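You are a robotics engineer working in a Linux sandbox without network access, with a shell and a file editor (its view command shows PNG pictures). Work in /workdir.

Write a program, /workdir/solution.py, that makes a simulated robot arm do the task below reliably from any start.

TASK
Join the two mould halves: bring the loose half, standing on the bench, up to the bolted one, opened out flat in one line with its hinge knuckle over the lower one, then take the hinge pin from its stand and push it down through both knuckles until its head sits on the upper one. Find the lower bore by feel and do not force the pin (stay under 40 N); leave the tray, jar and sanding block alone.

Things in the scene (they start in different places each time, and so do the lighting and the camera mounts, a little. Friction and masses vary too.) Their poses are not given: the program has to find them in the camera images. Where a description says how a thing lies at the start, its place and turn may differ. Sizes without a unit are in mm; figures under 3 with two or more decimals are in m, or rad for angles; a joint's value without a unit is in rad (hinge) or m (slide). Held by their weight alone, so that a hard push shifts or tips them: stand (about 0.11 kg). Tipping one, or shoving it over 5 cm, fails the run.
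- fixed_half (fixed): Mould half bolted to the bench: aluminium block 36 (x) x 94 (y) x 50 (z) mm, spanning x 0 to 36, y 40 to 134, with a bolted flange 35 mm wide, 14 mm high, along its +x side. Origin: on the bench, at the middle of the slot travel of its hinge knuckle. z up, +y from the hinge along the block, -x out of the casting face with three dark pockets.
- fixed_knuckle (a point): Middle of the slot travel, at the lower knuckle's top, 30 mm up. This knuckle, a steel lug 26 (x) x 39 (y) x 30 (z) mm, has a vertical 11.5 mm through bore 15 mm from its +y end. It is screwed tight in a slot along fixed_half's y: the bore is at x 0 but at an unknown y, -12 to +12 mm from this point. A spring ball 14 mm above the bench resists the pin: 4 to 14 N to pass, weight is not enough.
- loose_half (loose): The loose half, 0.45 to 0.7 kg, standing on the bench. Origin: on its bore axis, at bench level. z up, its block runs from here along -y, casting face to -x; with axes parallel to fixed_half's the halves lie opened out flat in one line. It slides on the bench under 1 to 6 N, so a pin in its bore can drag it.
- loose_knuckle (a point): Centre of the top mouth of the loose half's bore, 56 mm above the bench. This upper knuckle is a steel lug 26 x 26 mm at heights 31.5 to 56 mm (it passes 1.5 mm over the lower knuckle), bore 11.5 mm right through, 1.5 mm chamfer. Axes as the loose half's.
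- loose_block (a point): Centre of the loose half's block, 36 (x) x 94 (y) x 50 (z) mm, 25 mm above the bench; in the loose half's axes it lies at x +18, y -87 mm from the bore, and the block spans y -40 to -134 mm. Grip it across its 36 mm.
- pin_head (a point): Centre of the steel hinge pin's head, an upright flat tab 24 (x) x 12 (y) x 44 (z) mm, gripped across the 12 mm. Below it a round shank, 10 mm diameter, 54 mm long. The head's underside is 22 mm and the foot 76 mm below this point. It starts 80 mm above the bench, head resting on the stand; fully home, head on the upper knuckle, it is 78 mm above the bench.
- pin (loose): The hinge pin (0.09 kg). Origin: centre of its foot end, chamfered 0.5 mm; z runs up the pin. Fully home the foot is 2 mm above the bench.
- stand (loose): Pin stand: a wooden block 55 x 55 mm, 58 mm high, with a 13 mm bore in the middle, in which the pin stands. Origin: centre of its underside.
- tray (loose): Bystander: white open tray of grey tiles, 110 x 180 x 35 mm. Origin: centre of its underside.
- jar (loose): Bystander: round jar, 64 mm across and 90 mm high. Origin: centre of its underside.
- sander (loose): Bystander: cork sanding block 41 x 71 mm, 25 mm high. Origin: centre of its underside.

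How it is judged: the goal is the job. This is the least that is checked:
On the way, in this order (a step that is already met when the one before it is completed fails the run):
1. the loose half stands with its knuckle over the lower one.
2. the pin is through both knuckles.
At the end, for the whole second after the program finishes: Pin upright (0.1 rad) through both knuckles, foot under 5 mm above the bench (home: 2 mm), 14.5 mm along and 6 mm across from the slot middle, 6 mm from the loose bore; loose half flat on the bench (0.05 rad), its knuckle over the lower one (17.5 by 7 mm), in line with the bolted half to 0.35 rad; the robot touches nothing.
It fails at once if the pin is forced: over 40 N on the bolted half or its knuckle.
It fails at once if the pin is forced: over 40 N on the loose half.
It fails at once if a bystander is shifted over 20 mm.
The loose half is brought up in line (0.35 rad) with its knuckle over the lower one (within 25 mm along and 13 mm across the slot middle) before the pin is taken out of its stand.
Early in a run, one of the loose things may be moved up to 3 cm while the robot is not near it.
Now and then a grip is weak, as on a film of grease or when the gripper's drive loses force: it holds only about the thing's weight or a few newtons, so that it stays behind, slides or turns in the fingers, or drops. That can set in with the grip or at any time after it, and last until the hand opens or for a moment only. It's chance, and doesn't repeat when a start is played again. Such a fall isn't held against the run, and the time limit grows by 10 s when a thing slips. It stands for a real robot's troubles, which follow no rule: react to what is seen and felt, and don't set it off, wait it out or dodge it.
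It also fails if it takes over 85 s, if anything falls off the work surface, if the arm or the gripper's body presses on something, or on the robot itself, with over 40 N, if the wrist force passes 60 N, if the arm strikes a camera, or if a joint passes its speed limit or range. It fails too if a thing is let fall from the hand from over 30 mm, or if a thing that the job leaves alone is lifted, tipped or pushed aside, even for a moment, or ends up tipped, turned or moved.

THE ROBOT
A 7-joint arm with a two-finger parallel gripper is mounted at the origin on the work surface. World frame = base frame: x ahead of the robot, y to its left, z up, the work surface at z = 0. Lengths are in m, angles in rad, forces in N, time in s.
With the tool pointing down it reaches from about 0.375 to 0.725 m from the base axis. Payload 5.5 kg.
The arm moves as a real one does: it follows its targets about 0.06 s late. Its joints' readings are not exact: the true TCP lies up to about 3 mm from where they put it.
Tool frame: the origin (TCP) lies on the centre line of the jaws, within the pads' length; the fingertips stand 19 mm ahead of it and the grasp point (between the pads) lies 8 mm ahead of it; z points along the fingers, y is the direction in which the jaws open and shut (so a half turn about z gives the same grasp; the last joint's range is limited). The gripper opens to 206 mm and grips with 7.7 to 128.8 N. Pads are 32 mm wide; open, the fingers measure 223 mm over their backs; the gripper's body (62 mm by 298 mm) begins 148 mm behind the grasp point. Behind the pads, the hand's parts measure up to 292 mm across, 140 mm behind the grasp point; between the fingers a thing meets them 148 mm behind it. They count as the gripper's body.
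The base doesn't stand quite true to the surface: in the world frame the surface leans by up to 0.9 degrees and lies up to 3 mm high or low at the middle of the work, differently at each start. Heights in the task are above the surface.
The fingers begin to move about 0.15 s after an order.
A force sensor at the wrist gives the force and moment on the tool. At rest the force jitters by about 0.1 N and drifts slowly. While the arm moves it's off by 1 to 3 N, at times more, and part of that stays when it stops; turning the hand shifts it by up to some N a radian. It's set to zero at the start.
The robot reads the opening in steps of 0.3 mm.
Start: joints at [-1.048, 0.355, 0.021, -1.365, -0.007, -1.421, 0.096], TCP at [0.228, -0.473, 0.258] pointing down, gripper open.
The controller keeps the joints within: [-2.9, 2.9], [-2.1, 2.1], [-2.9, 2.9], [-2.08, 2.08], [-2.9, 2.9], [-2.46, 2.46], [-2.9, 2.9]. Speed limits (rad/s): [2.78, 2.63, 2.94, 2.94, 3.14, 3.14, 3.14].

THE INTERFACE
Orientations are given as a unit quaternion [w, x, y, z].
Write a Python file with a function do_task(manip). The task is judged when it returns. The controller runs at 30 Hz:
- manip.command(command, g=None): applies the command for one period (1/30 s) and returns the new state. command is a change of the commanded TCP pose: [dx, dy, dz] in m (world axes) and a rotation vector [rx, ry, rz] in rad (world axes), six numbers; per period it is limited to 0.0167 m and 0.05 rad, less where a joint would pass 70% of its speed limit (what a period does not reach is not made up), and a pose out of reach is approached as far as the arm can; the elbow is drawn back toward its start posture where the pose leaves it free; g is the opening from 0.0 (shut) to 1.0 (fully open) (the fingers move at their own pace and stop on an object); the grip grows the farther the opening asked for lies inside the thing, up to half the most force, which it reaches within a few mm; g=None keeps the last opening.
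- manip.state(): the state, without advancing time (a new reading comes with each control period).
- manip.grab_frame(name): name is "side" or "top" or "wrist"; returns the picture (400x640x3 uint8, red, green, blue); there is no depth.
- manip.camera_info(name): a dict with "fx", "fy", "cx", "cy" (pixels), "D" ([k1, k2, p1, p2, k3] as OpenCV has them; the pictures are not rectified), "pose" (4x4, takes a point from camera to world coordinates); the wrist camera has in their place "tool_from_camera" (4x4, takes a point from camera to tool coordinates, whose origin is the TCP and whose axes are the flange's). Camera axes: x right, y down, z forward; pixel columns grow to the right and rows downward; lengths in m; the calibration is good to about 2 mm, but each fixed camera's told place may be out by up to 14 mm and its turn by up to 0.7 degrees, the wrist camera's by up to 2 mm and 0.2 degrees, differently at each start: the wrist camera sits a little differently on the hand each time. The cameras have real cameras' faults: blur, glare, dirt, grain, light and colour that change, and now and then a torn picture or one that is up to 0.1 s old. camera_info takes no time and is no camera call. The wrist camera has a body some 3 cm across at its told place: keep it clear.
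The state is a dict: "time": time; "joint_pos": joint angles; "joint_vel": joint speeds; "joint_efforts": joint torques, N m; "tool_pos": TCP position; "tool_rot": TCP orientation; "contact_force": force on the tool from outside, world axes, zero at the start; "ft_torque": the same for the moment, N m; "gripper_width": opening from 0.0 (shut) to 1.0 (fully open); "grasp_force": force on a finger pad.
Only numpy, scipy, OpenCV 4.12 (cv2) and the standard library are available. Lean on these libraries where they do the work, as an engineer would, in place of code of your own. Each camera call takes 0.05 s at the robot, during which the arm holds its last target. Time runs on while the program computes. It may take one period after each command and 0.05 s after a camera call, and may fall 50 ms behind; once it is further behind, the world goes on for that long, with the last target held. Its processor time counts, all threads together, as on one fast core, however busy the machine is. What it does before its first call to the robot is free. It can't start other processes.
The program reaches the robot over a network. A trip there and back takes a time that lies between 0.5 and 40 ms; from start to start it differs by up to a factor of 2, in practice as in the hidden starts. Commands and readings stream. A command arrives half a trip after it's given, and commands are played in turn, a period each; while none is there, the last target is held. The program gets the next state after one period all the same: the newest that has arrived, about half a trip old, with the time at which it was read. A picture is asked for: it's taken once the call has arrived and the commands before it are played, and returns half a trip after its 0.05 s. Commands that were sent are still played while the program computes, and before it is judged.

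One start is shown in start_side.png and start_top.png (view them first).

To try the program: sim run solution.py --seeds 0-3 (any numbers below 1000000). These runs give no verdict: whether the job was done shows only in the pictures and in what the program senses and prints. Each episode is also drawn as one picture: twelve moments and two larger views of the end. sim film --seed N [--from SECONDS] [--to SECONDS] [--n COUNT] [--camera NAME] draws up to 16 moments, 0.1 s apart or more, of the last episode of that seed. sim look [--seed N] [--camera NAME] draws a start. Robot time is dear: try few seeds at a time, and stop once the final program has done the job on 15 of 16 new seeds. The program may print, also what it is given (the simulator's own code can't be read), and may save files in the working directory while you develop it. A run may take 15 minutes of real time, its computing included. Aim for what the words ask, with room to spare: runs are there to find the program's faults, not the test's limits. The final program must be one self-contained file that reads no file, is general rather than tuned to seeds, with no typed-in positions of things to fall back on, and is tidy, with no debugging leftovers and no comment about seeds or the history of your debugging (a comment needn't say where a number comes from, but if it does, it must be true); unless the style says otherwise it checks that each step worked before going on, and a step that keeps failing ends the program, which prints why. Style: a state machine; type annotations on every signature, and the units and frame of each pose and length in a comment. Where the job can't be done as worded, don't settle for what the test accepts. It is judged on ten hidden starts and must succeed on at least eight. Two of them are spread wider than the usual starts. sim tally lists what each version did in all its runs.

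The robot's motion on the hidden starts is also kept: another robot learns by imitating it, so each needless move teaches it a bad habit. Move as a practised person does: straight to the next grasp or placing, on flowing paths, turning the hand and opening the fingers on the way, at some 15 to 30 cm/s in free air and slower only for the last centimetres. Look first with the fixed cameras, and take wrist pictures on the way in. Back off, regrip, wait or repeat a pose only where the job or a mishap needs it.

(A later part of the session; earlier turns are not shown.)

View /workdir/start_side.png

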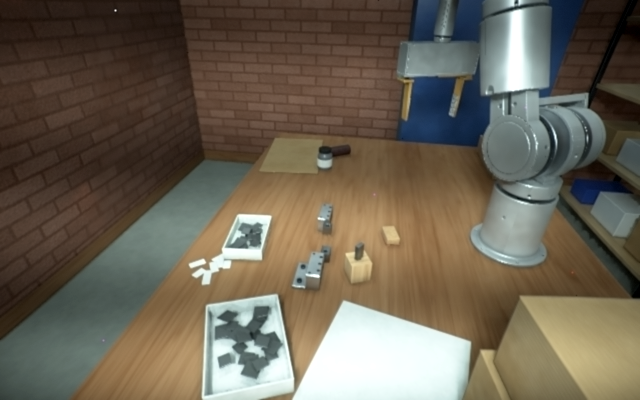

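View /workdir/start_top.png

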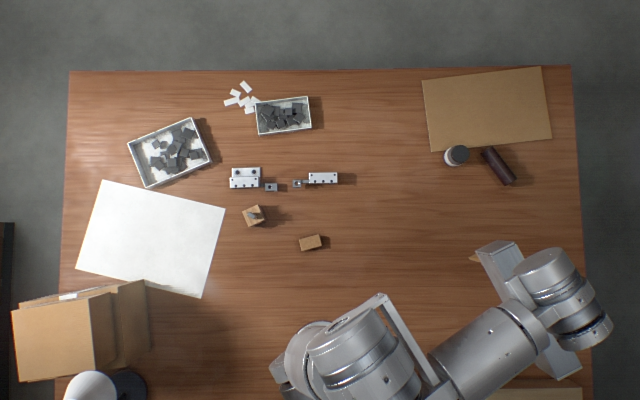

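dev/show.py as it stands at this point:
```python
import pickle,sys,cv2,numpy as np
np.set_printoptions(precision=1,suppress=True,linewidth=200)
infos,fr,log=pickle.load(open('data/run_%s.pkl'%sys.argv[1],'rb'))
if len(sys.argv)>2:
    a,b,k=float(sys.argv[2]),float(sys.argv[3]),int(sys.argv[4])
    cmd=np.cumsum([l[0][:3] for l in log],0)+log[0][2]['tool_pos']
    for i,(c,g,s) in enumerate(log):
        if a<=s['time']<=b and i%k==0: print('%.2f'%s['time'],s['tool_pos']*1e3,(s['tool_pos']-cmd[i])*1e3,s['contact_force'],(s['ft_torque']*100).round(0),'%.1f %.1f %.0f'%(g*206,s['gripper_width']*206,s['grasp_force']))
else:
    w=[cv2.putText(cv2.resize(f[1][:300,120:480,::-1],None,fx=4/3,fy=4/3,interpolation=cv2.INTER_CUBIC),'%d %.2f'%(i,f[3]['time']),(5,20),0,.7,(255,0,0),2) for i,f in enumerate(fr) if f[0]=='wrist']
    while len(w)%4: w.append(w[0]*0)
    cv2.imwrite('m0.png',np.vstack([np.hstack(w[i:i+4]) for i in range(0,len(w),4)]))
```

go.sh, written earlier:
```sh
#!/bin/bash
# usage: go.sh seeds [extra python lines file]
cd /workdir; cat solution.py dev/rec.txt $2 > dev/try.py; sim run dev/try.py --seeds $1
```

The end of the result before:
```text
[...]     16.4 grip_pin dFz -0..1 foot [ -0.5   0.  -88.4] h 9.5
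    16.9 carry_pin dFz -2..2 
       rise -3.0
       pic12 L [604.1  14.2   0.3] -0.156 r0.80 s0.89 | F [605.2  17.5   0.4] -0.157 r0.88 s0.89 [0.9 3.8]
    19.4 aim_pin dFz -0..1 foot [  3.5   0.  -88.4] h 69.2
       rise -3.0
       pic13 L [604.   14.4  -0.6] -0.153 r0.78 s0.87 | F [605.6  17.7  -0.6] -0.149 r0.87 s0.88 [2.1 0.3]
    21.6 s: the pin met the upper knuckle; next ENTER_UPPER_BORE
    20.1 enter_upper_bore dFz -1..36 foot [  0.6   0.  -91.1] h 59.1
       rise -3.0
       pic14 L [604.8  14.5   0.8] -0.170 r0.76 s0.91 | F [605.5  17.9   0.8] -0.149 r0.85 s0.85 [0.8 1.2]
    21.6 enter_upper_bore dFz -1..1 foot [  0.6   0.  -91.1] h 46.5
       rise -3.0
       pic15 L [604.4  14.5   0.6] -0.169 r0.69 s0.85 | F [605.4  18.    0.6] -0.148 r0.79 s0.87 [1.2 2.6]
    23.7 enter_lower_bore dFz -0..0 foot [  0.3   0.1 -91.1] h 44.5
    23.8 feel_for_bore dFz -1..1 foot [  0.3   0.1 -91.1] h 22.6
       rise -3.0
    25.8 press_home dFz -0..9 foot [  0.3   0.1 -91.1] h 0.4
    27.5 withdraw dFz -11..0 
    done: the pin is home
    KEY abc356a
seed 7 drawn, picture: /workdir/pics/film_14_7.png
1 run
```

```bash
cd /workdir/dev; python3 show.py abc356a 20.6 21.5 1; python3 show.py abc356a 6.9 8.4 4;  python3 show.py abc356a 27.0 27.7 1
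```

```text
20.61 [600.2  13.6 147.4] [-0.3 -0.3  1.4] [-2.3  1.  -1.1] [0. 8. 3.] 8.0 11.8 64
20.64 [600.3  13.6 146.9] [-0.2 -0.3  1.4] [-2.5  1.  -1. ] [1. 7. 3.] 8.0 11.8 64
20.68 [600.4  13.6 146.4] [-0.1 -0.3  1.5] [-2.8  1.6  4.8] [31. 27.  4.] 8.0 11.8 64
20.71 [600.5  13.6 146.1] [ 0.1 -0.3  1.6] [-3.5  1.8  5.2] [40. 28.  4.] 8.0 11.8 64
20.74 [600.7  13.6 145.7] [ 0.3 -0.2  1.8] [-3.2  2.   5.9] [46. 28.  4.] 8.0 11.8 64
20.77 [601.   13.7 145.4] [ 0.5 -0.2  1.9] [-3.1  2.3  7.6] [53. 29.  3.] 8.0 11.8 64
20.81 [601.1  13.7 145. ] [ 0.7 -0.2  2.1] [-4.1  2.7 18.8] [62. 75.  4.] 8.0 11.8 64
20.84 [601.2  13.6 144.8] [ 0.7 -0.3  0.2] [-5.1  3.5 27. ] [ 94. 116.   4.] 8.0 11.8 64
20.88 [601.2  13.5 144.6] [ 0.8 -0.3 -0.3] [-6.   4.1 30.6] [115. 124.   3.] 8.0 11.8 64
20.91 [601.3  13.5 144.5] [ 0.9 -0.4 -1.1] [-6.1  4.2 30.2] [117. 142.   3.] 8.0 11.8 64
20.94 [601.4  13.5 144.4] [ 1.  -0.4 -2.3] [-6.9  4.  31.7] [115. 176.   3.] 8.0 11.8 64
20.98 [601.6  13.5 144.4] [ 1.1 -0.3 -3.5] [-7.7  4.  33.5] [115. 208.   4.] 8.0 11.8 64
21.01 [601.6  13.5 144.3] [ 1.1 -0.3 -4.7] [-6.5  4.5 34.2] [123. 182.   2.] 8.0 11.8 64
21.04 [601.3  13.5 144.4] [ 0.8 -0.3 -5.3] [-4.2  3.8 26. ] [115.  71.   3.] 8.0 11.8 64
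21.07 [601.   13.6 144.6] [ 0.6 -0.3 -5.4] [-2.7  3.  16.3] [80. 12.  3.] 8.0 11.8 64
21.11 [600.9  13.6 144.9] [ 0.4 -0.3 -5.1] [-2.2  2.7 11.1] [52. -4.  3.] 8.0 11.8 64
21.14 [600.8  13.6 145.2] [ 0.4 -0.3 -4.9] [-2.1  2.1  8.9] [41. -3.  3.] 8.0 11.8 64
21.18 [600.8  13.6 145.3] [ 0.3 -0.2 -4.7] [-2.4  1.9  7.8] [39.  2.  3.] 8.0 11.8 64
21.21 [600.9  13.6 145.3] [ 0.4 -0.3 -4.7] [-2.7  2.   7.2] [39. 11.  4.] 8.0 11.8 64
21.24 [601.   13.6 145.4] [ 0.5 -0.3 -4.7] [-2.6  1.9  6.9] [40. 13.  3.] 8.0 11.8 64
21.27 [601.1  13.6 145.4] [ 0.7 -0.3 -4.7] [-2.9  1.9  6.6] [41. 19.  3.] 8.0 11.8 64
21.31 [601.2  13.6 145.4] [ 0.8 -0.3 -4.6] [-2.8  2.2  6. ] [41. 25.  3.] 8.0 11.8 64
21.34 [601.4  13.6 145.4] [ 0.9 -0.2 -4.6] [-3.5  2.   5.7] [37. 32.  4.] 8.0 11.8 64
21.38 [601.5  13.6 145.5] [ 1.  -0.2 -4.6] [-3.2  1.9  5.1] [27. 33.  3.] 8.0 11.8 64
21.41 [601.6  13.6 145.6] [ 1.2 -0.3 -4.5] [-3.   1.3  4.8] [16. 24.  3.] 8.0 11.8 64
21.44 [601.8  13.6 145.7] [ 1.3 -0.3 -4.4] [-2.9  1.2  4.3] [ 7. 21.  3.] 8.0 11.8 64
21.48 [601.9  13.5 145.8] [ 2.2 -0.2 -7.5] [-2.4  0.6  3.5] [-14.  10.   3.] 8.0 11.8 64
6.91 [ 608.7 -124.    61.4] [ 0.5 -1.4  0.9] [-3.7 -0.8 -5.9] [-6.  5.  4.] 35.6 35.8 18
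7.04 [ 609.1 -122.3   61.2] [ 1.7 -4.6  0.7] [-4.2 -1.2 -5.6] [-13.   8.   5.] 35.6 35.8 18
7.17 [ 609.8 -115.9   60.4] [ 3.1 -8.2 -0.1] [-3.  -1.7 -4.9] [-20.  -5.   4.] 36.0 35.8 18
7.31 [ 606.3 -103.    58.2] [-0.3 -9.  -2.3] [-4.  -1.1 -6. ] [-9. 14.  5.] 36.0 36.1 4
7.44 [606.  -87.5  59.2] [-1.5 -7.5 -0.6] [-4.5 -0.6 -6.2] [ 1. 14.  6.] 36.0 36.1 4
7.58 [608.6 -73.8  59.9] [-0.2 -4.4  1.2] [-3.8  0.2 -5.9] [10.  7.  5.] 36.0 36.1 4
7.71 [610.  -65.1  60. ] [ 0.3 -1.3  2.1] [-3.6  0.2 -5.6] [12.  7.  5.] 36.0 36.1 4
7.84 [610.2 -62.4  60.1] [0.3 0.  2.4] [-3.7 -0.3 -6. ] [6. 6. 5.] 36.0 36.1 4
7.97 [609.5 -63.2  59.6] [-0.4 -0.8  2.1] [-4.  -0.9 -5.1] [-3.  7.  5.] 36.0 36.1 4
8.11 [608.4 -63.8  57.9] [-1.5 -1.4  1.2] [-4.3 -0.9 -6.2] [-5. 15.  5.] 36.0 36.1 4
8.24 [609.2 -63.4  56.5] [-0.7 -1.   0.9] [-3.8 -1.1 -6.1] [-4.  5.  5.] 36.0 36.1 4
8.38 [609.6 -63.2  56. ] [-0.3 -0.8  0.4] [-6.9 -0.9  6.1] [-2. 95.  3.] 56.0 36.1 4
27.01 [604.8  14.2  95.3] [ 0.1 -0.3  1. ] [-6.   1.3 -0.1] [ 15. 142.   4.] 8.0 11.8 64
27.04 [604.8  14.2  95. ] [ 0.1 -0.3  1. ] [-6.3  1.4 -0.5] [ 22. 144.   4.] 8.0 11.8 64
27.07 [604.8  14.2  94.8] [ 0.1 -0.3  1. ] [-6.2  1.7 -0.3] [ 26. 146.   3.] 8.0 11.8 64
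27.11 [604.8  14.2  94.5] [ 0.1 -0.3  1. ] [-6.5  1.7 -0.3] [ 27. 147.   5.] 8.0 11.8 64
27.14 [604.7  14.2  94.2] [ 0.1 -0.3  1. ] [-6.3  1.4  0. ] [ 27. 147.   4.] 8.0 11.8 64
27.18 [604.7  14.2  93.9] [ 0.1 -0.3  1. ] [-6.6  1.6 -0.3] [ 25. 147.   4.] 8.0 11.8 64
27.21 [604.8  14.2  93.7] [ 0.1 -0.3  1. ] [-6.   1.5 -0.1] [ 24. 146.   4.] 8.0 11.8 64
27.24 [604.8  14.2  93.4] [ 0.1 -0.3  1. ] [-6.2  1.4 -0.1] [ 23. 145.   4.] 8.0 11.8 64
27.27 [604.8  14.2  93.1] [ 0.1 -0.3  1. ] [-6.2  1.3 -0.2] [ 21. 145.   4.] 8.0 11.8 64
27.31 [604.8  14.2  92.8] [ 0.1 -0.2  1. ] [-6.1  1.4 -0.3] [ 21. 145.   3.] 8.0 11.8 64
27.34 [604.8  14.2  92.6] [ 0.1 -0.3  1.1] [-6.6  2.7  5.3] [ 55. 159.   4.] 8.0 11.8 64
27.38 [604.9  14.1  92.4] [ 0.2 -0.3  1.1] [-6.9  3.4  6. ] [ 83. 168.   3.] 8.0 11.8 64
27.41 [605.   14.1  92.3] [ 0.3 -0.3  1.1] [-7.2  3.3  7.5] [ 86. 181.   4.] 8.0 11.8 64
27.44 [605.   14.1  92.1] [ 0.3 -0.3 -0.5] [-7.3  4.4  8.6] [112. 184.   3.] 40.0 11.8 64
27.55 [605.1  14.3  92. ] [ 0.4 -0.2 -0.6] [-7.6  2.3  6.6] [ 43. 196.   3.] 40.0 11.8 64
27.58 [605.1  14.3  92.1] [ 0.4 -0.2 -0.6] [-7.7  2.4  6.6] [ 42. 198.   4.] 40.0 11.8 64
27.62 [605.2  14.2  92.1] [ 0.5 -0.2 -0.6] [-2.9  1.   0.1] [-1. 14.  3.] 40.0 14.7 0
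27.65 [605.2  14.2  92.1] [ 0.5 -0.3 -0.6] [-2.7  0.9  0.1] [1. 7. 3.] 40.0 20.3 0
27.68 [605.2  14.1  92.1] [ 0.5 -0.3 -0.6] [-2.5  1.2 -0.1] [3. 8. 4.] 40.0 27.6 0
```

```bash
cd /workdir && cat -n solution.py | sed -n 1,520p
```

```bash
cd /workdir && cat -n solution.py | sed -n 520,1100p
```

```bash
cd /workdir && cat dev/go.sh dev/rec.txt dev/inj_a.txt dev/edit.py dev/show.py; sim tally
```

```text
     1	"""Join the two mould halves and push the hinge pin home.
     2	
     3	Lengths are in m, angles in rad, forces in N and times in s, unless marked as mm.
     4	The world frame is the robot's base frame. A "hand pose" is (x, y, z, yaw): the TCP in the world
     5	frame and the turn of the tool's x axis about world z, with the tool pointing down.
     6	"""
     7	from __future__ import annotations
     8	
     9	from collections import deque
    10	from dataclasses import dataclass, field, replace
    11	from enum import Enum, IntEnum, auto
    12	from itertools import product
    13	from typing import Any, Callable, Optional, Sequence
    14	
    15	import cv2
    16	import numpy as np
    17	from scipy.spatial.transform import Rotation
    18	
    19	cv2.setNumThreads(1)
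    20	
    21	Array = np.ndarray
    22	MM = 1e-3
    23	UP = np.array([0.0, 0.0, 1.0])
    24	LEVEL = np.array([1.0, 1.0, 0.0, 1.0])   # picks x, y and yaw out of a hand pose
    25	HEIGHT = 1.0 - LEVEL                     # picks z out of a hand pose
    26	
    27	
    28	def turned(vectors: Array, yaw: float) -> Array:
    29	    """Vectors (..., 3) turned by yaw (rad) about z."""
    30	    c, s = np.cos(yaw), np.sin(yaw)
    31	    return np.asarray(vectors) @ np.array([[c, s, 0.0], [-s, c, 0.0], [0.0, 0.0, 1.0]])
    32	
    33	
    34	def wrapped(angle: float, period: float = 2 * np.pi) -> float:
    35	    """The angle (rad) brought to within half a period of zero."""
    36	    return (angle + period / 2) % period - period / 2
    37	
    38	
    39	def level_distance(a: Array, b: Array) -> float:
    40	    """Distance (m) between two world points, seen from above."""
    41	    return float(np.linalg.norm(a[:2] - b[:2]))
    42	
    43	
    44	# ---------------------------------------------------------------------------- the parts' shapes
    45	
    46	
    47	class Cue(IntEnum):
    48	    """How an edge shows. Only upward metal faces look grey: the sides mirror the bench."""
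    49	
    50	    METAL = 0    # greyer than the wood on its inner side
    51	    BRIGHT = 1   # brighter on its inner side
    52	    ANY = 2      # any change of colour
    53	
    54	
    55	@dataclass(frozen=True)
    56	class Shape:
    57	    """Points along the edges of a part's upward faces."""
    58	
    59	    points: Array   # (N, 3) m, part frame
    60	    inward: Array   # (N, 3) unit normals of the edges, pointing into the face, part frame
    61	    cues: Array     # (N,) the Cue of each point
    62	    blur: Array     # (N,) pixels by which each point may be misplaced: bevels shift with the light
    63	
    64	    def __add__(self, other: Shape) -> Shape:
    65	        return Shape(*(np.r_[mine, theirs] for mine, theirs in zip(vars(self).values(), vars(other).values())))
    66	
    67	    @property
    68	    def middle(self) -> Array:
    69	        """Middle of the outline, at the origin's height (m, part frame)."""
    70	        return (self.points.min(axis=0) + self.points.max(axis=0)) * [0.5, 0.5, 0.0]
    71	
    72	
    73	def polyline(corners: Sequence[tuple[float, float]], z: float, cue: Cue = Cue.METAL, step: float = 4.0,
    74	             blur: float = 4.0) -> Shape:
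    75	    """The edge through corners listed anticlockwise round a face at height z (mm, part frame)."""
    76	    points, inward = [], []
    77	    for a, b in zip(np.array(corners[:-1], float), np.array(corners[1:], float)):
    78	        length = float(np.linalg.norm(b - a))
    79	        along = (b - a) / length
    80	        for s in np.linspace(2.0, length - 2.0, max(2, round(length / step))):
    81	            points.append([*(a + s * along), z])
    82	            inward.append([-along[1], along[0], 0.0])
    83	    return Shape(np.array(points) * MM, np.array(inward), np.full(len(points), cue), np.full(len(points), blur))
    84	
    85	
    86	def rectangle(x0: float, x1: float, y0: float, y1: float, z: float, cue: Cue = Cue.METAL, step: float = 4.0,
    87	              blur: float = 4.0) -> Shape:
    88	    """The outline of a rectangular face (mm, part frame)."""
    89	    return polyline([(x0, y0), (x1, y0), (x1, y1), (x0, y1), (x0, y0)], z, cue, step, blur)
    90	
    91	
    92	def dark_disc(x: float, y: float, z: float, radius: float, blur: float = 0.4, arc: float = 165.0) -> Shape:
    93	    """The rim of a hole or bolt head (mm, part frame), for arc degrees either side of +x."""
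    94	    angles = np.radians(np.linspace(-arc, arc, 12))
    95	    outward = np.c_[np.cos(angles), np.sin(angles), np.zeros(12)]
    96	    return Shape(([x, y, z] + radius * outward) * MM, outward, np.full(12, Cue.BRIGHT), np.full(12, blur))
    97	
    98	
    99	def block_holes(side: int) -> Shape:
   100	    """The five holes in a block's top, as measured in wrist pictures; side is the sign of its y."""
   101	    holes = [dark_disc(5.7, side * y, 50, 3.75, arc=135.0) for y in (60, 87, 114)]
   102	    holes += [dark_disc(26.7, side * y, 50, 2.75) for y in (49, 125)]
   103	    return sum(holes[1:], holes[0])
   104	
   105	
   106	def box(x0: float, x1: float, y0: float, y1: float, z0: float, z1: float) -> Array:
   107	    """The corners (8, 3), in m, of a box given in mm."""
   108	    return np.array([[x, y, z] for x in (x0, x1) for y in (y0, y1) for z in (z0, z1)]) * MM
   109	
   110	
   111	# Origins: the halves' as the task gives them; the lower lug's on its bore axis at bench level;
   112	# the pin's at its foot. STAND is given in the frame of a pin that stands in it.
   113	LOOSE = (polyline([(0, -40), (0, -134), (36, -134), (36, -40), (14, -40)], 50)
   114	         + rectangle(-13, 13, -13, 13, 56, step=3.0) + block_holes(-1))
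   115	FIXED = (polyline([(36, 134), (0, 134), (0, 40), (36, 40)], 50)
   116	         + polyline([(42, 40), (71, 40), (71, 134), (42, 134)], 14)
   117	         + block_holes(1) + dark_disc(53.5, 60, 18, 6.0, blur=8.0) + dark_disc(53.5, 114, 18, 6.0, blur=8.0))
   118	LOWER_LUG = rectangle(-13, 13, -24, 15, 30, step=3.0, blur=2.0) + dark_disc(0, 0, 30, 5.75, blur=1.0)
   119	TAB = rectangle(-12, 12, -6, 6, 98, step=1.5, blur=1.0)
   120	TAB_ENDS = polyline([(12, -4), (12, 4)], 98, step=1.0) + polyline([(-12, 4), (-12, -4)], 98, step=1.0)
   121	STAND = rectangle(-27.5, 27.5, -27.5, 27.5, 54, Cue.ANY)
   122	UPPER_LUG_SOLID = box(-15, 15, -40, 15, 31, 56)
   123	
   124	
   125	@dataclass(frozen=True)
   126	class Pose:
   127	    """Where a part stands, and how well a picture bears that out."""
   128	
   129	    pos: Array                                                 # (3,) m, world frame: the part's origin
   130	    yaw: float                                                 # rad about world z
   131	    lean: Array = field(default_factory=lambda: np.zeros(2))   # the bench's rise per m of world x and y
   132	    score: float = 0.0                                         # 0 to 1
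   133	
   134	    def to_world(self, local: Array) -> Array:
   135	        """Points (..., 3) in the part frame to the world frame (m)."""
   136	        a, b = self.lean
   137	        return self.pos + turned(local, self.yaw) @ np.array([[1.0, 0.0, a], [0.0, 1.0, b], [-a, -b, 1.0]])
   138	
   139	    def to_local(self, point: Array) -> Array:
   140	        """A world point to the part frame (m), leaving the lean aside."""
   141	        return turned(point - self.pos, -self.yaw)
   142	
   143	    def bench_at(self, point: Array) -> Array:
   144	        """The point (m, world frame) below or above the given one on the plane this part stands on."""
   145	        return np.r_[point[:2], self.pos[2] + self.lean @ (point - self.pos)[:2]]
   146	
   147	
   148	# ---------------------------------------------------------------------------- vision
   149	
   150	EDGE_FLOOR = 3.0   # grey levels over two pixels: weaker steps are grain
   151	Sighting = tuple[Shape, Pose]
   152	
   153	
   154	def brightness(colours: Array) -> Array:
   155	    """The luma of colours (..., 3), which the cameras keep sharper than the hue."""
   156	    return colours @ np.float32([0.3, 0.59, 0.11])
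   157	
   158	
   159	def greyness(colours: Array) -> Array:
   160	    """Blue against red for colours (..., 3): high on metal, low on wood, alike in light and shade."""
   161	    return 100 * np.log((colours[..., 2] + 15) / (colours[..., 0] + 15))
   162	
   163	
   164	def edge_field(plan: Array, clear: Array, cue: Cue) -> Array:
   165	    """Edge directions (rows, columns, 2) of a plan view, of unit length where they beat the grain."""
   166	    if cue != Cue.ANY:
   167	        plan = greyness(plan) if cue == Cue.METAL else brightness(plan)
   168	    plan = cv2.GaussianBlur(plan, (0, 0), 0.6)
   169	    gx, gy = cv2.Sobel(plan, -1, 1, 0), cv2.Sobel(plan, -1, 0, 1)
   170	    if cue == Cue.ANY:   # doubled angles, which have no sign
   171	        power = np.sum(gx * gx + gy * gy, axis=2)
   172	        edges = np.dstack([np.sum(gx * gx - gy * gy, axis=2), np.sum(2 * gx * gy, axis=2)])
   173	        scale = power + 4 * np.median(power[::3, ::3]) + 100
   174	    else:
   175	        power = gx * gx + gy * gy
   176	        edges = np.dstack([gx, gy])
   177	        scale = np.sqrt(power + 16 * np.median(power[::3, ::3]) + 100)
   178	    return np.float32(edges * (clear / scale)[..., None])
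   179	
   180	
   181	class View:
   182	    """One picture with its camera, in which shapes are searched for and fitted."""
   183	
   184	    def __init__(self, image: Array, info: dict[str, Any], pose: Array) -> None:
   185	        """pose: 4x4, takes a point from the camera to the world frame (m)."""
   186	        self.image = cv2.GaussianBlur(image.astype(np.float32), (0, 0), 0.7)
   187	        self.matrix = np.array([[info["fx"], 0, info["cx"]], [0, info["fy"], info["cy"]], [0, 0, 1.0]])
   188	        self.distortion = np.asarray(info["D"], float)
   189	        self.rotation, self.centre = pose[:3, :3], pose[:3, 3]
   190	        self.clear = np.zeros(image.shape[:2], np.uint8)   # 1 where nothing known blocks the view
   191	        self.clear[3:-3, 3:-3] = 1
   192	
   193	    def project(self, points: Array) -> Array:
   194	        """World points (N, 3), in m, to pixels (N, 2)."""
   195	        local = (points - self.centre) @ self.rotation
   196	        flat = local[:, :2] / np.maximum(local[:, 2:], MM)
   197	        r2 = np.sum(flat ** 2, axis=1, keepdims=True)
   198	        k1, k2, _, _, k3 = self.distortion
   199	        return flat * (1 + r2 * (k1 + r2 * (k2 + r2 * k3))) * np.diag(self.matrix)[:2] + self.matrix[:2, 2]
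   200	
   201	    def block(self, corners: Array) -> None:
   202	        """Ignore what lies behind the convex solid with these corners (m, world frame)."""
   203	        cv2.fillConvexPoly(self.clear, cv2.convexHull(np.int32(np.round(self.project(corners)))), 0)
   204	
   205	    def sees(self, pixels: Array) -> Array:
   206	        """Which of the pixels (N, 2) lie in the picture's clear part."""
   207	        columns, rows = np.int32(np.clip(np.round(pixels), 0, np.array(self.clear.shape[::-1]) - 1)).T
   208	        return self.clear[rows, columns] > 0
   209	
   210	    def plan(self, centre: Array, half: Array, cell: float) -> tuple[Array, Array]:
   211	        """The picture and its clear part, laid on the level plane through centre (m, world frame).
   212	
   213	        Columns run along world x and rows along y, for half (2,) cells of size cell (m) each way.
   214	        """
   215	        corner = centre - np.r_[half * cell, 0.0] - self.centre
   216	        rays = self.rotation.T @ np.c_[[cell, 0, 0], [0, cell, 0], corner]
   217	        maps = cv2.initUndistortRectifyMap(self.matrix, self.distortion, np.linalg.inv(rays), np.eye(3),
   218	                                           tuple(int(n) for n in 2 * half + 1), cv2.CV_32FC1)
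   219	        return (cv2.remap(self.image, *maps, cv2.INTER_LINEAR, borderMode=cv2.BORDER_REPLICATE),
   220	                cv2.remap(self.clear, *maps, cv2.INTER_NEAREST))
   221	
   222	    def match(self, shape: Shape, centre: Array, reach: Array, yaws: Array, cell: float) -> tuple[Array, Array]:
   223	        """Best edge agreement (0 to 1) over the yaws (rad), and that yaw, on a grid of places.
   224	
   225	        The grid puts the shape's middle within reach (x, y in m) of centre (m, world frame), in
   226	        steps of cell (m).
   227	        """
   228	        level = centre + UP * np.median(shape.points[:, 2])
   229	        offsets = []
   230	        for yaw in yaws:
   231	            rays = centre + turned(shape.points - shape.middle, yaw) - self.centre
   232	            on_plane = self.centre + rays * (level[2] - self.centre[2]) / rays[:, 2:]
   233	            offsets.append(np.int32(np.round((on_plane - level)[:, :2] / cell)))
   234	        radius = np.abs(offsets).max(axis=(0, 1))
   235	        plan, clear = self.plan(level, np.int32(np.round(reach / cell)) + radius, cell)
   236	        fields = {cue: edge_field(plan, clear, Cue(cue)) for cue in np.unique(shape.cues)}
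   237	        scores = []
   238	        for yaw, offset in zip(yaws, offsets):
   239	            angles = (np.arctan2(shape.inward[:, 1], shape.inward[:, 0]) + yaw) * np.where(shape.cues == Cue.ANY, 2, 1)
   240	            columns, rows = (offset + radius).T
   241	            score = 0.0
   242	            for cue, edges in fields.items():
   243	                template = np.zeros((*(2 * radius[::-1] + 1), 2), np.float32)
   244	                own = shape.cues == cue
   245	                np.add.at(template, (rows[own], columns[own]), np.c_[np.cos(angles), np.sin(angles)][own])
   246	                score = score + cv2.matchTemplate(edges, template, cv2.TM_CCORR)
   247	            scores.append(score / len(angles))
   248	        return np.max(scores, axis=0), np.asarray(yaws)[np.argmax(scores, axis=0)]
   249	
   250	    def contrast(self, shape: Shape, pose: Pose, steps: Array) -> tuple[Array, Array, Array]:
   251	        """The shape's pixels (N, 2), their inward normals (N, 2), and the edge strength in grey
   252	        levels (N, steps) at the given steps (pixels) along those normals."""
   253	        pixels = self.project(pose.to_world(shape.points))
   254	        along = self.project(pose.to_world(shape.points + MM * np.cross(shape.inward, UP))) - pixels
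   255	        normals = along[:, ::-1] * [1, -1] / np.linalg.norm(along, axis=1, keepdims=True)
   256	        far_out, outer, inner, far_in = (
   257	            cv2.remap(self.image, np.float32(pixels[:, None] + (steps[:, None] + side) * normals[:, None]),
   258	                      None, cv2.INTER_LINEAR, borderMode=cv2.BORDER_REPLICATE) for side in (-3, -1, 1, 3))
   259	        lighter, greyer = brightness(inner - outer), greyness(far_in) - greyness(far_out)
   260	        by_cue = [np.tanh(np.maximum(greyer, 0) / 12) * (np.abs(lighter) + 0.15 * np.abs(greyer)), lighter, np.abs(inner - outer).mean(axis=2)]
< truncated lines 261-270 >
...rast(shape, pose, steps)
   271	        best = 1 + np.argmax((strength * np.exp(-0.5 * (steps / span) ** 2))[:, 1:-1], axis=1)
   272	        before, peak, after = (strength[np.arange(len(best)), best + k] for k in (-1, 0, 1))
   273	        shift = np.clip(0.5 * (before - after) / np.minimum(before - 2 * peak + after, -1e-6), -2, 2)
   274	        peak = np.maximum(peak, EDGE_FLOOR)
   275	        visible = self.sees(pixels)
   276	        weights = (peak - EDGE_FLOOR) / (peak + EDGE_FLOOR) * (np.abs(shift) < 2) * visible
   277	        return pixels + (steps[best] + 0.5 * shift)[:, None] * normals, normals, weights, visible
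   278	
   279	    def fit(self, sightings: Sequence[Sighting], height_doubt: float, lean_doubt: float = 1e-6) -> list[Pose]:
   280	        """Refine the poses of parts that stand on one plane, the first part's, on the picture's edges.
   281	
   282	        The doubts say how far that plane may be out in height (m) and in lean. A pose's score is
   283	        the share of its visible edge that lies where the pose puts it.
   284	        """
   285	        shapes, guesses = zip(*sightings)
   286	        whole = sum(shapes[1:], shapes[0])
   287	        # The unknowns, in units of their doubts: the plane's height and lean, the pixels by which glare
   288	        # swells the outlines and shrinks the holes, and each part's x, y and yaw.
   289	        doubts = np.r_[height_doubt, lean_doubt, lean_doubt, 0.5, 0.5, np.tile([0.03, 0.03, 0.5], len(shapes))]
   290	
   291	        def poses(unknowns: Array) -> list[Pose]:
   292	            p = unknowns * doubts
   293	            plane = Pose(guesses[0].pos + UP * p[0], 0.0, guesses[0].lean + p[1:3])
   294	            return [Pose(plane.bench_at(guess.pos + [dx, dy, 0.0]), wrapped(guess.yaw + turn), plane.lean)
   295	                    for guess, (dx, dy, turn) in zip(guesses, p[5:].reshape(-1, 3))]
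   296	
   297	        def gaps(unknowns: Array, found: Array, normals: Array) -> Array:
   298	            points = np.concatenate([pose.to_world(shape.points) for shape, pose in zip(shapes, poses(unknowns))])
   299	            swell = np.r_[(unknowns * doubts)[3:5], 0.0][whole.cues]
   300	            return np.sum((self.project(points) - found) * normals, axis=1) - swell
   301	
   302	        unknowns, unit = np.zeros(len(doubts)), np.eye(len(doubts))
   303	        for span, least_blur in ((4.0, 3.0), (2.5, 1.0), (2.0, 0.0)):
   304	            parts = [self.edges(shape, pose, span) for shape, pose in zip(shapes, poses(unknowns))]
   305	            found, normals, weights, visible = (np.concatenate(column) for column in zip(*parts))
   306	            base = gaps(unknowns, found, normals)
   307	            slopes = np.transpose([(gaps(unknowns + 1e-3 * step, found, normals) - base) / 1e-3 for step in unit])
   308	            step = np.zeros(len(doubts))
   309	            for _ in range(5):   # least squares, reweighted against stray edges
   310	                left = base + slopes @ step
   311	                trust = weights / np.maximum(whole.blur, least_blur) / np.hypot(1.0, left / (0.4 + 0.4 * least_blur))
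   312	                step = np.linalg.lstsq(np.r_[trust[:, None] * slopes, unit], -np.r_[trust * base, unknowns])[0]
   313	            unknowns = unknowns + step
   314	        agrees = (weights > 0.15) & (np.abs(gaps(unknowns, found, normals)) < np.clip(whole.blur, 0.8, 1.6))
   315	        ends = np.cumsum([len(shape.cues) for shape in shapes])[:-1]
   316	        return [replace(pose, score=float(good.sum() / max(seen.sum(), 0.3 * len(seen))))
   317	                for pose, good, seen in zip(poses(unknowns), np.split(agrees, ends), np.split(visible, ends))]
   318	
   319	
   320	def peaks(scores: Array, centre: Array, cell: float, count: int) -> list[tuple[Array, tuple[int, int]]]:
   321	    """The highest local maxima on a grid of places: position (m, world frame) and grid index."""
   322	    rows, columns = np.nonzero(scores == cv2.dilate(scores, np.ones((7, 7), np.uint8)))
   323	    order = np.argsort(-scores[rows, columns])[:count]
   324	    half = np.array(scores.shape) // 2
   325	    return [(centre + cell * np.array([column - half[1], row - half[0], 0]), (row, column))
   326	            for row, column in zip(rows[order], columns[order])]
   327	
   328	
   329	def search(view: View, shape: Shape, centre: Array, reach: Array, yaws: Array, cell: float) -> Pose:
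   330	    """The best rough pose of a shape; the arguments are those of View.match."""
   331	    scores, best_yaws = view.match(shape, centre, reach, yaws, cell)
   332	    (place, index), = peaks(scores, centre, cell, 1)
   333	    yaw = float(best_yaws[index])
   334	    return Pose(place - turned(shape.middle, yaw), yaw, score=float(scores[index]))
   335	
   336	
   337	def search_near(view: View, shape: Shape, guess: Pose, reach: float, turn: float = 0.0) -> Pose:
   338	    """The best rough pose of a shape within reach (m) and turn (rad) of a guess."""
   339	    yaws = guess.yaw + np.linspace(-turn, turn, 1 + 2 * round(turn / 0.06))
   340	    centre = guess.pos + turned(shape.middle, guess.yaw)
   341	    return search(view, shape, centre, np.full(2, reach), yaws, 2 * MM)
   342	
   343	
   344	def search_pin(view: View, centre: Array, reach: Array, cell: float) -> list[Pose]:
   345	    """Rough poses, best first, of a pin's tab amid its square stand; arguments as for View.match."""
   346	    tab, yaws = view.match(TAB, centre, reach, np.arange(12) * np.pi / 12, cell)
   347	    stand, _ = view.match(STAND, centre, reach, np.arange(9) * np.pi / 18, cell)
   348	    both = np.sqrt(np.maximum(tab, 0) * np.maximum(cv2.dilate(stand, np.ones((3, 3), np.uint8)), 0))
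   349	    return [Pose(place, float(yaws[index]), score=float(both[index])) for place, index in peaks(both, centre, cell, 4)]
   350	
   351	
   352	def pin_rise(view: View, pin: Pose, lowest: float, highest: float) -> Optional[float]:
   353	    """How far (m) the pin lies up its own axis from the given pose; None if its tab isn't seen."""
   354	    rises = np.arange(lowest, highest, 0.5 * MM)
   355	    strength = np.array([view.contrast(TAB_ENDS, replace(pin, pos=pin.pos + UP * rise), np.zeros(1))[2]
   356	                         .reshape(2, -1).mean(axis=1) for rise in rises])
   357	    agreement = np.sqrt(strength).sum(axis=1)
   358	    best = int(np.argmax(agreement))
   359	    return float(rises[best]) if agreement[best] > 2 * np.sqrt(EDGE_FLOOR) else None
   360	
   361	
   362	# ---------------------------------------------------------------------------- the arm
   363	
   364	PERIOD = 1 / 30
   365	LAG = 0.135                                      # s by which a reading trails the next target
   366	FULL_OPENING = 206 * MM
   367	FINGERTIP = 19 * MM                              # ahead of the TCP
   368	START_SAG = np.array([0, -0.4, 0.5, 0]) * MM     # hand pose: the first target less the first reading
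   369	# What hides the bench from the wrist camera: a finger and its carriage (tool frame, y from the
   370	# pad's face), and the gripper's body (the picture's rows from HAND_ROW down).
   371	FINGER = np.r_[box(-17, 17, 0, 9, 19, 20), box(-17, 17, 0, 14, -131, -130)]
   372	CARRIAGE = box(0, 33, 0, 75, -131, -130)
   373	HAND_ROW = 294
   374	CRUISE, TURN_RATE, RAMP = 0.27, 1.4, 0.6         # m/s, rad/s, and s to reach them
   375	
   376	
   377	@dataclass(frozen=True)
   378	class Stroke:
   379	    """A smooth change of the hand pose. Strokes overlap and add up, which rounds the path."""
   380	
   381	    start: float      # s on the arm's clock
   382	    duration: float   # s
   383	    change: Array     # hand pose (m, rad)
   384	
   385	    def share(self, time: float) -> float:
   386	        """The part of the change made by this time (s): speed rises and falls on a cosine."""
   387	        ramp = min(self.duration / 2, RAMP)
   388	
   389	        def covered(t: float) -> float:
   390	            u = min(max(t, 0.0), ramp)
   391	            return (u - ramp / np.pi * np.sin(np.pi * u / ramp)) / 2 + max(t - ramp, 0.0)
   392	
   393	        t = min(time - self.start, self.duration)
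   394	        return (covered(t) - covered(t - self.duration + ramp)) / (self.duration - ramp)
   395	
   396	
   397	def travel_time(change: Array) -> float:
   398	    """The time (s) in which to make a change of hand pose through free air."""
   399	    return RAMP + max(float(np.linalg.norm(change[:3])) / CRUISE, abs(change[3]) / TURN_RATE)
   400	
   401	
   402	def tool_rotation(state: dict[str, Any]) -> Rotation:
   403	    """The tool's orientation in the world frame."""
   404	    return Rotation.from_quat(state["tool_rot"], scalar_first=True)
   405	
   406	
   407	def hand_pose(position: Array, rotation: Rotation) -> Array:
   408	    """The hand pose of a tool at this position (m) and orientation, both in the world frame."""
   409	    x_axis = rotation.apply([1.0, 0.0, 0.0])
   410	    return np.r_[position, np.arctan2(x_axis[1], x_axis[0])]
   411	
   412	
   413	class Arm:
   414	    """Plays strokes to the robot, one period at a time, and takes pictures on the way."""
   415	
   416	    def __init__(self, manip: Any) -> None:
   417	        self.manip = manip
   418	        self.state = manip.state()
   419	        self.sent = self.pose + START_SAG   # hand pose last commanded
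   420	        self.origin = self.sent.copy()      # hand pose to which the strokes add
   421	        self.strokes: list[Stroke] = []
   422	        self.sinking = 0.0                  # m/s at which sink() last lowered the hand
   423	        self.clock = 0.0                    # s
   424	        self.opening = FULL_OPENING         # m, as ordered
   425	        self.wrist = manip.camera_info("wrist")
   426	        self.mount = np.array(self.wrist["tool_from_camera"], float)   # 4x4, camera to tool frame, m
   427	        self.pictured = self.pose           # hand pose at the last wrist picture
   428	        self.forces = deque([self.force], maxlen=4)   # N, world axes: the latest readings
   429	        self.targets = deque([self.sent], maxlen=4)   # the latest hand poses commanded
   430	        self.offsets: deque[Array] = deque(maxlen=24)   # hand pose read less commanded, while moving slowly
   431	
   432	    @property
   433	    def pose(self) -> Array:
   434	        """The hand pose as read."""
   435	        return hand_pose(self.state["tool_pos"], tool_rotation(self.state))
   436	
   437	    @property
   438	    def goal(self) -> Array:
   439	        """The hand pose at which the strokes end."""
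   440	        return self.origin + sum(stroke.change for stroke in self.strokes)
   441	
   442	    @property
   443	    def width(self) -> float:
   444	        """The opening as read (m)."""
   445	        return self.state["gripper_width"] * FULL_OPENING
   446	
   447	    @property
   448	    def force(self) -> Array:
   449	        """The force on the tool (N, world axes), with the sensor's offset still in it."""
   450	        return np.array(self.state["contact_force"])
   451	
   452	    @property
   453	    def steady_force(self) -> Array:
   454	        """The same, averaged over the last few periods."""
   455	        return np.mean(self.forces, axis=0)
   456	
   457	    def move_by(self, change: Array, duration: float, delay: float = 0.0) -> None:
   458	        """Add a stroke: a change of hand pose that begins after delay (s) and takes duration (s)."""
   459	        self.strokes.append(Stroke(self.clock + delay, duration, np.array(change, float)))
   460	
   461	    def hold(self, pose: Array) -> None:
   462	        """Drop all strokes and make this hand pose the target."""
   463	        self.origin, self.strokes, self.sinking = pose.copy(), [], 0.0
   464	
   465	    def brake(self) -> None:
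   466	        """Drop all strokes and come smoothly to rest."""
   467	        velocity = (self.planned(self.clock + PERIOD) - self.planned(self.clock)) / PERIOD
   468	        change = velocity * 0.3   # the second half of a 0.6 s stroke begins at this velocity
   469	        self.hold(self.sent - change / 2)
   470	        self.move_by(change, 0.6, -0.3)
   471	
   472	    def planned(self, time: float) -> Array:
   473	        """The hand pose that the strokes give at this time (s on the arm's clock)."""
   474	        return self.origin + sum(stroke.change * stroke.share(time) for stroke in self.strokes)
   475	
   476	    def tick(self, lead: float = 0.0) -> None:
   477	        """Play one period; lead (s) sends the target that far ahead of the plan."""
   478	        self.clock += PERIOD
   479	        step = self.planned(self.clock + lead) - self.sent
   480	        step[:3] /= max(1.0, np.linalg.norm(step[:3]) / 0.013)
   481	        step[3] = np.clip(step[3], -0.0495, 0.0495)
   482	        self.sent = self.sent + step
   483	        self.state = self.manip.command(np.r_[step[:3], 0.0, 0.0, step[3]], self.opening / FULL_OPENING)
   484	        self.forces.append(self.force)
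   485	        self.make_up_lost_motion()
   486	
   487	    def make_up_lost_motion(self) -> None:
   488	        """The controller drops what is beyond its speed or reach: count that as not yet commanded."""
   489	        self.targets.append(self.sent)
   490	        if np.linalg.norm(self.sent - self.targets[0]) < 4 * MM:
   491	            self.offsets.append(self.pose - self.targets[0])
   492	        if len(self.offsets) == self.offsets.maxlen:
   493	            offset = np.median(self.offsets, axis=0)
   494	            if np.linalg.norm(offset[:3]) > 2.5 * MM or abs(offset[3]) > 0.02:
   495	                self.sent = self.sent + offset
   496	                self.targets.clear()
   497	                self.offsets.clear()
   498	
   499	    def sink(self, speed: float) -> None:
   500	        """Play one period, going down at about this speed (m/s).
   501	
   502	        The target never gets far below the hand: a joint that has stuck would make that up in a rush.
   503	        """
   504	        self.sinking = min(speed, self.sinking + 0.2 * PERIOD)
   505	        lowest = self.pose[2] - LAG * self.sinking - 0.5 * MM
   506	        self.origin[2] -= np.clip(self.sent[2] - lowest, 0.15 * self.sinking * PERIOD, self.sinking * PERIOD)
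   507	        self.tick()
   508	
   509	    def stop_sinking(self) -> None:
   510	        """Drop all strokes and make the hand's present height the target, which ends a push."""
   511	        self.hold(self.sent * LEVEL + self.pose * HEIGHT)
   512	
   513	    def run(self, duration: float, healthy: Callable[[], bool] = lambda: True) -> bool:
   514	        """Play for duration (s); False as soon as the check fails."""
   515	        for _ in range(round(duration / PERIOD)):
   516	            self.tick()
   517	            if not healthy():
   518	                return False
   519	        return True
   520
```

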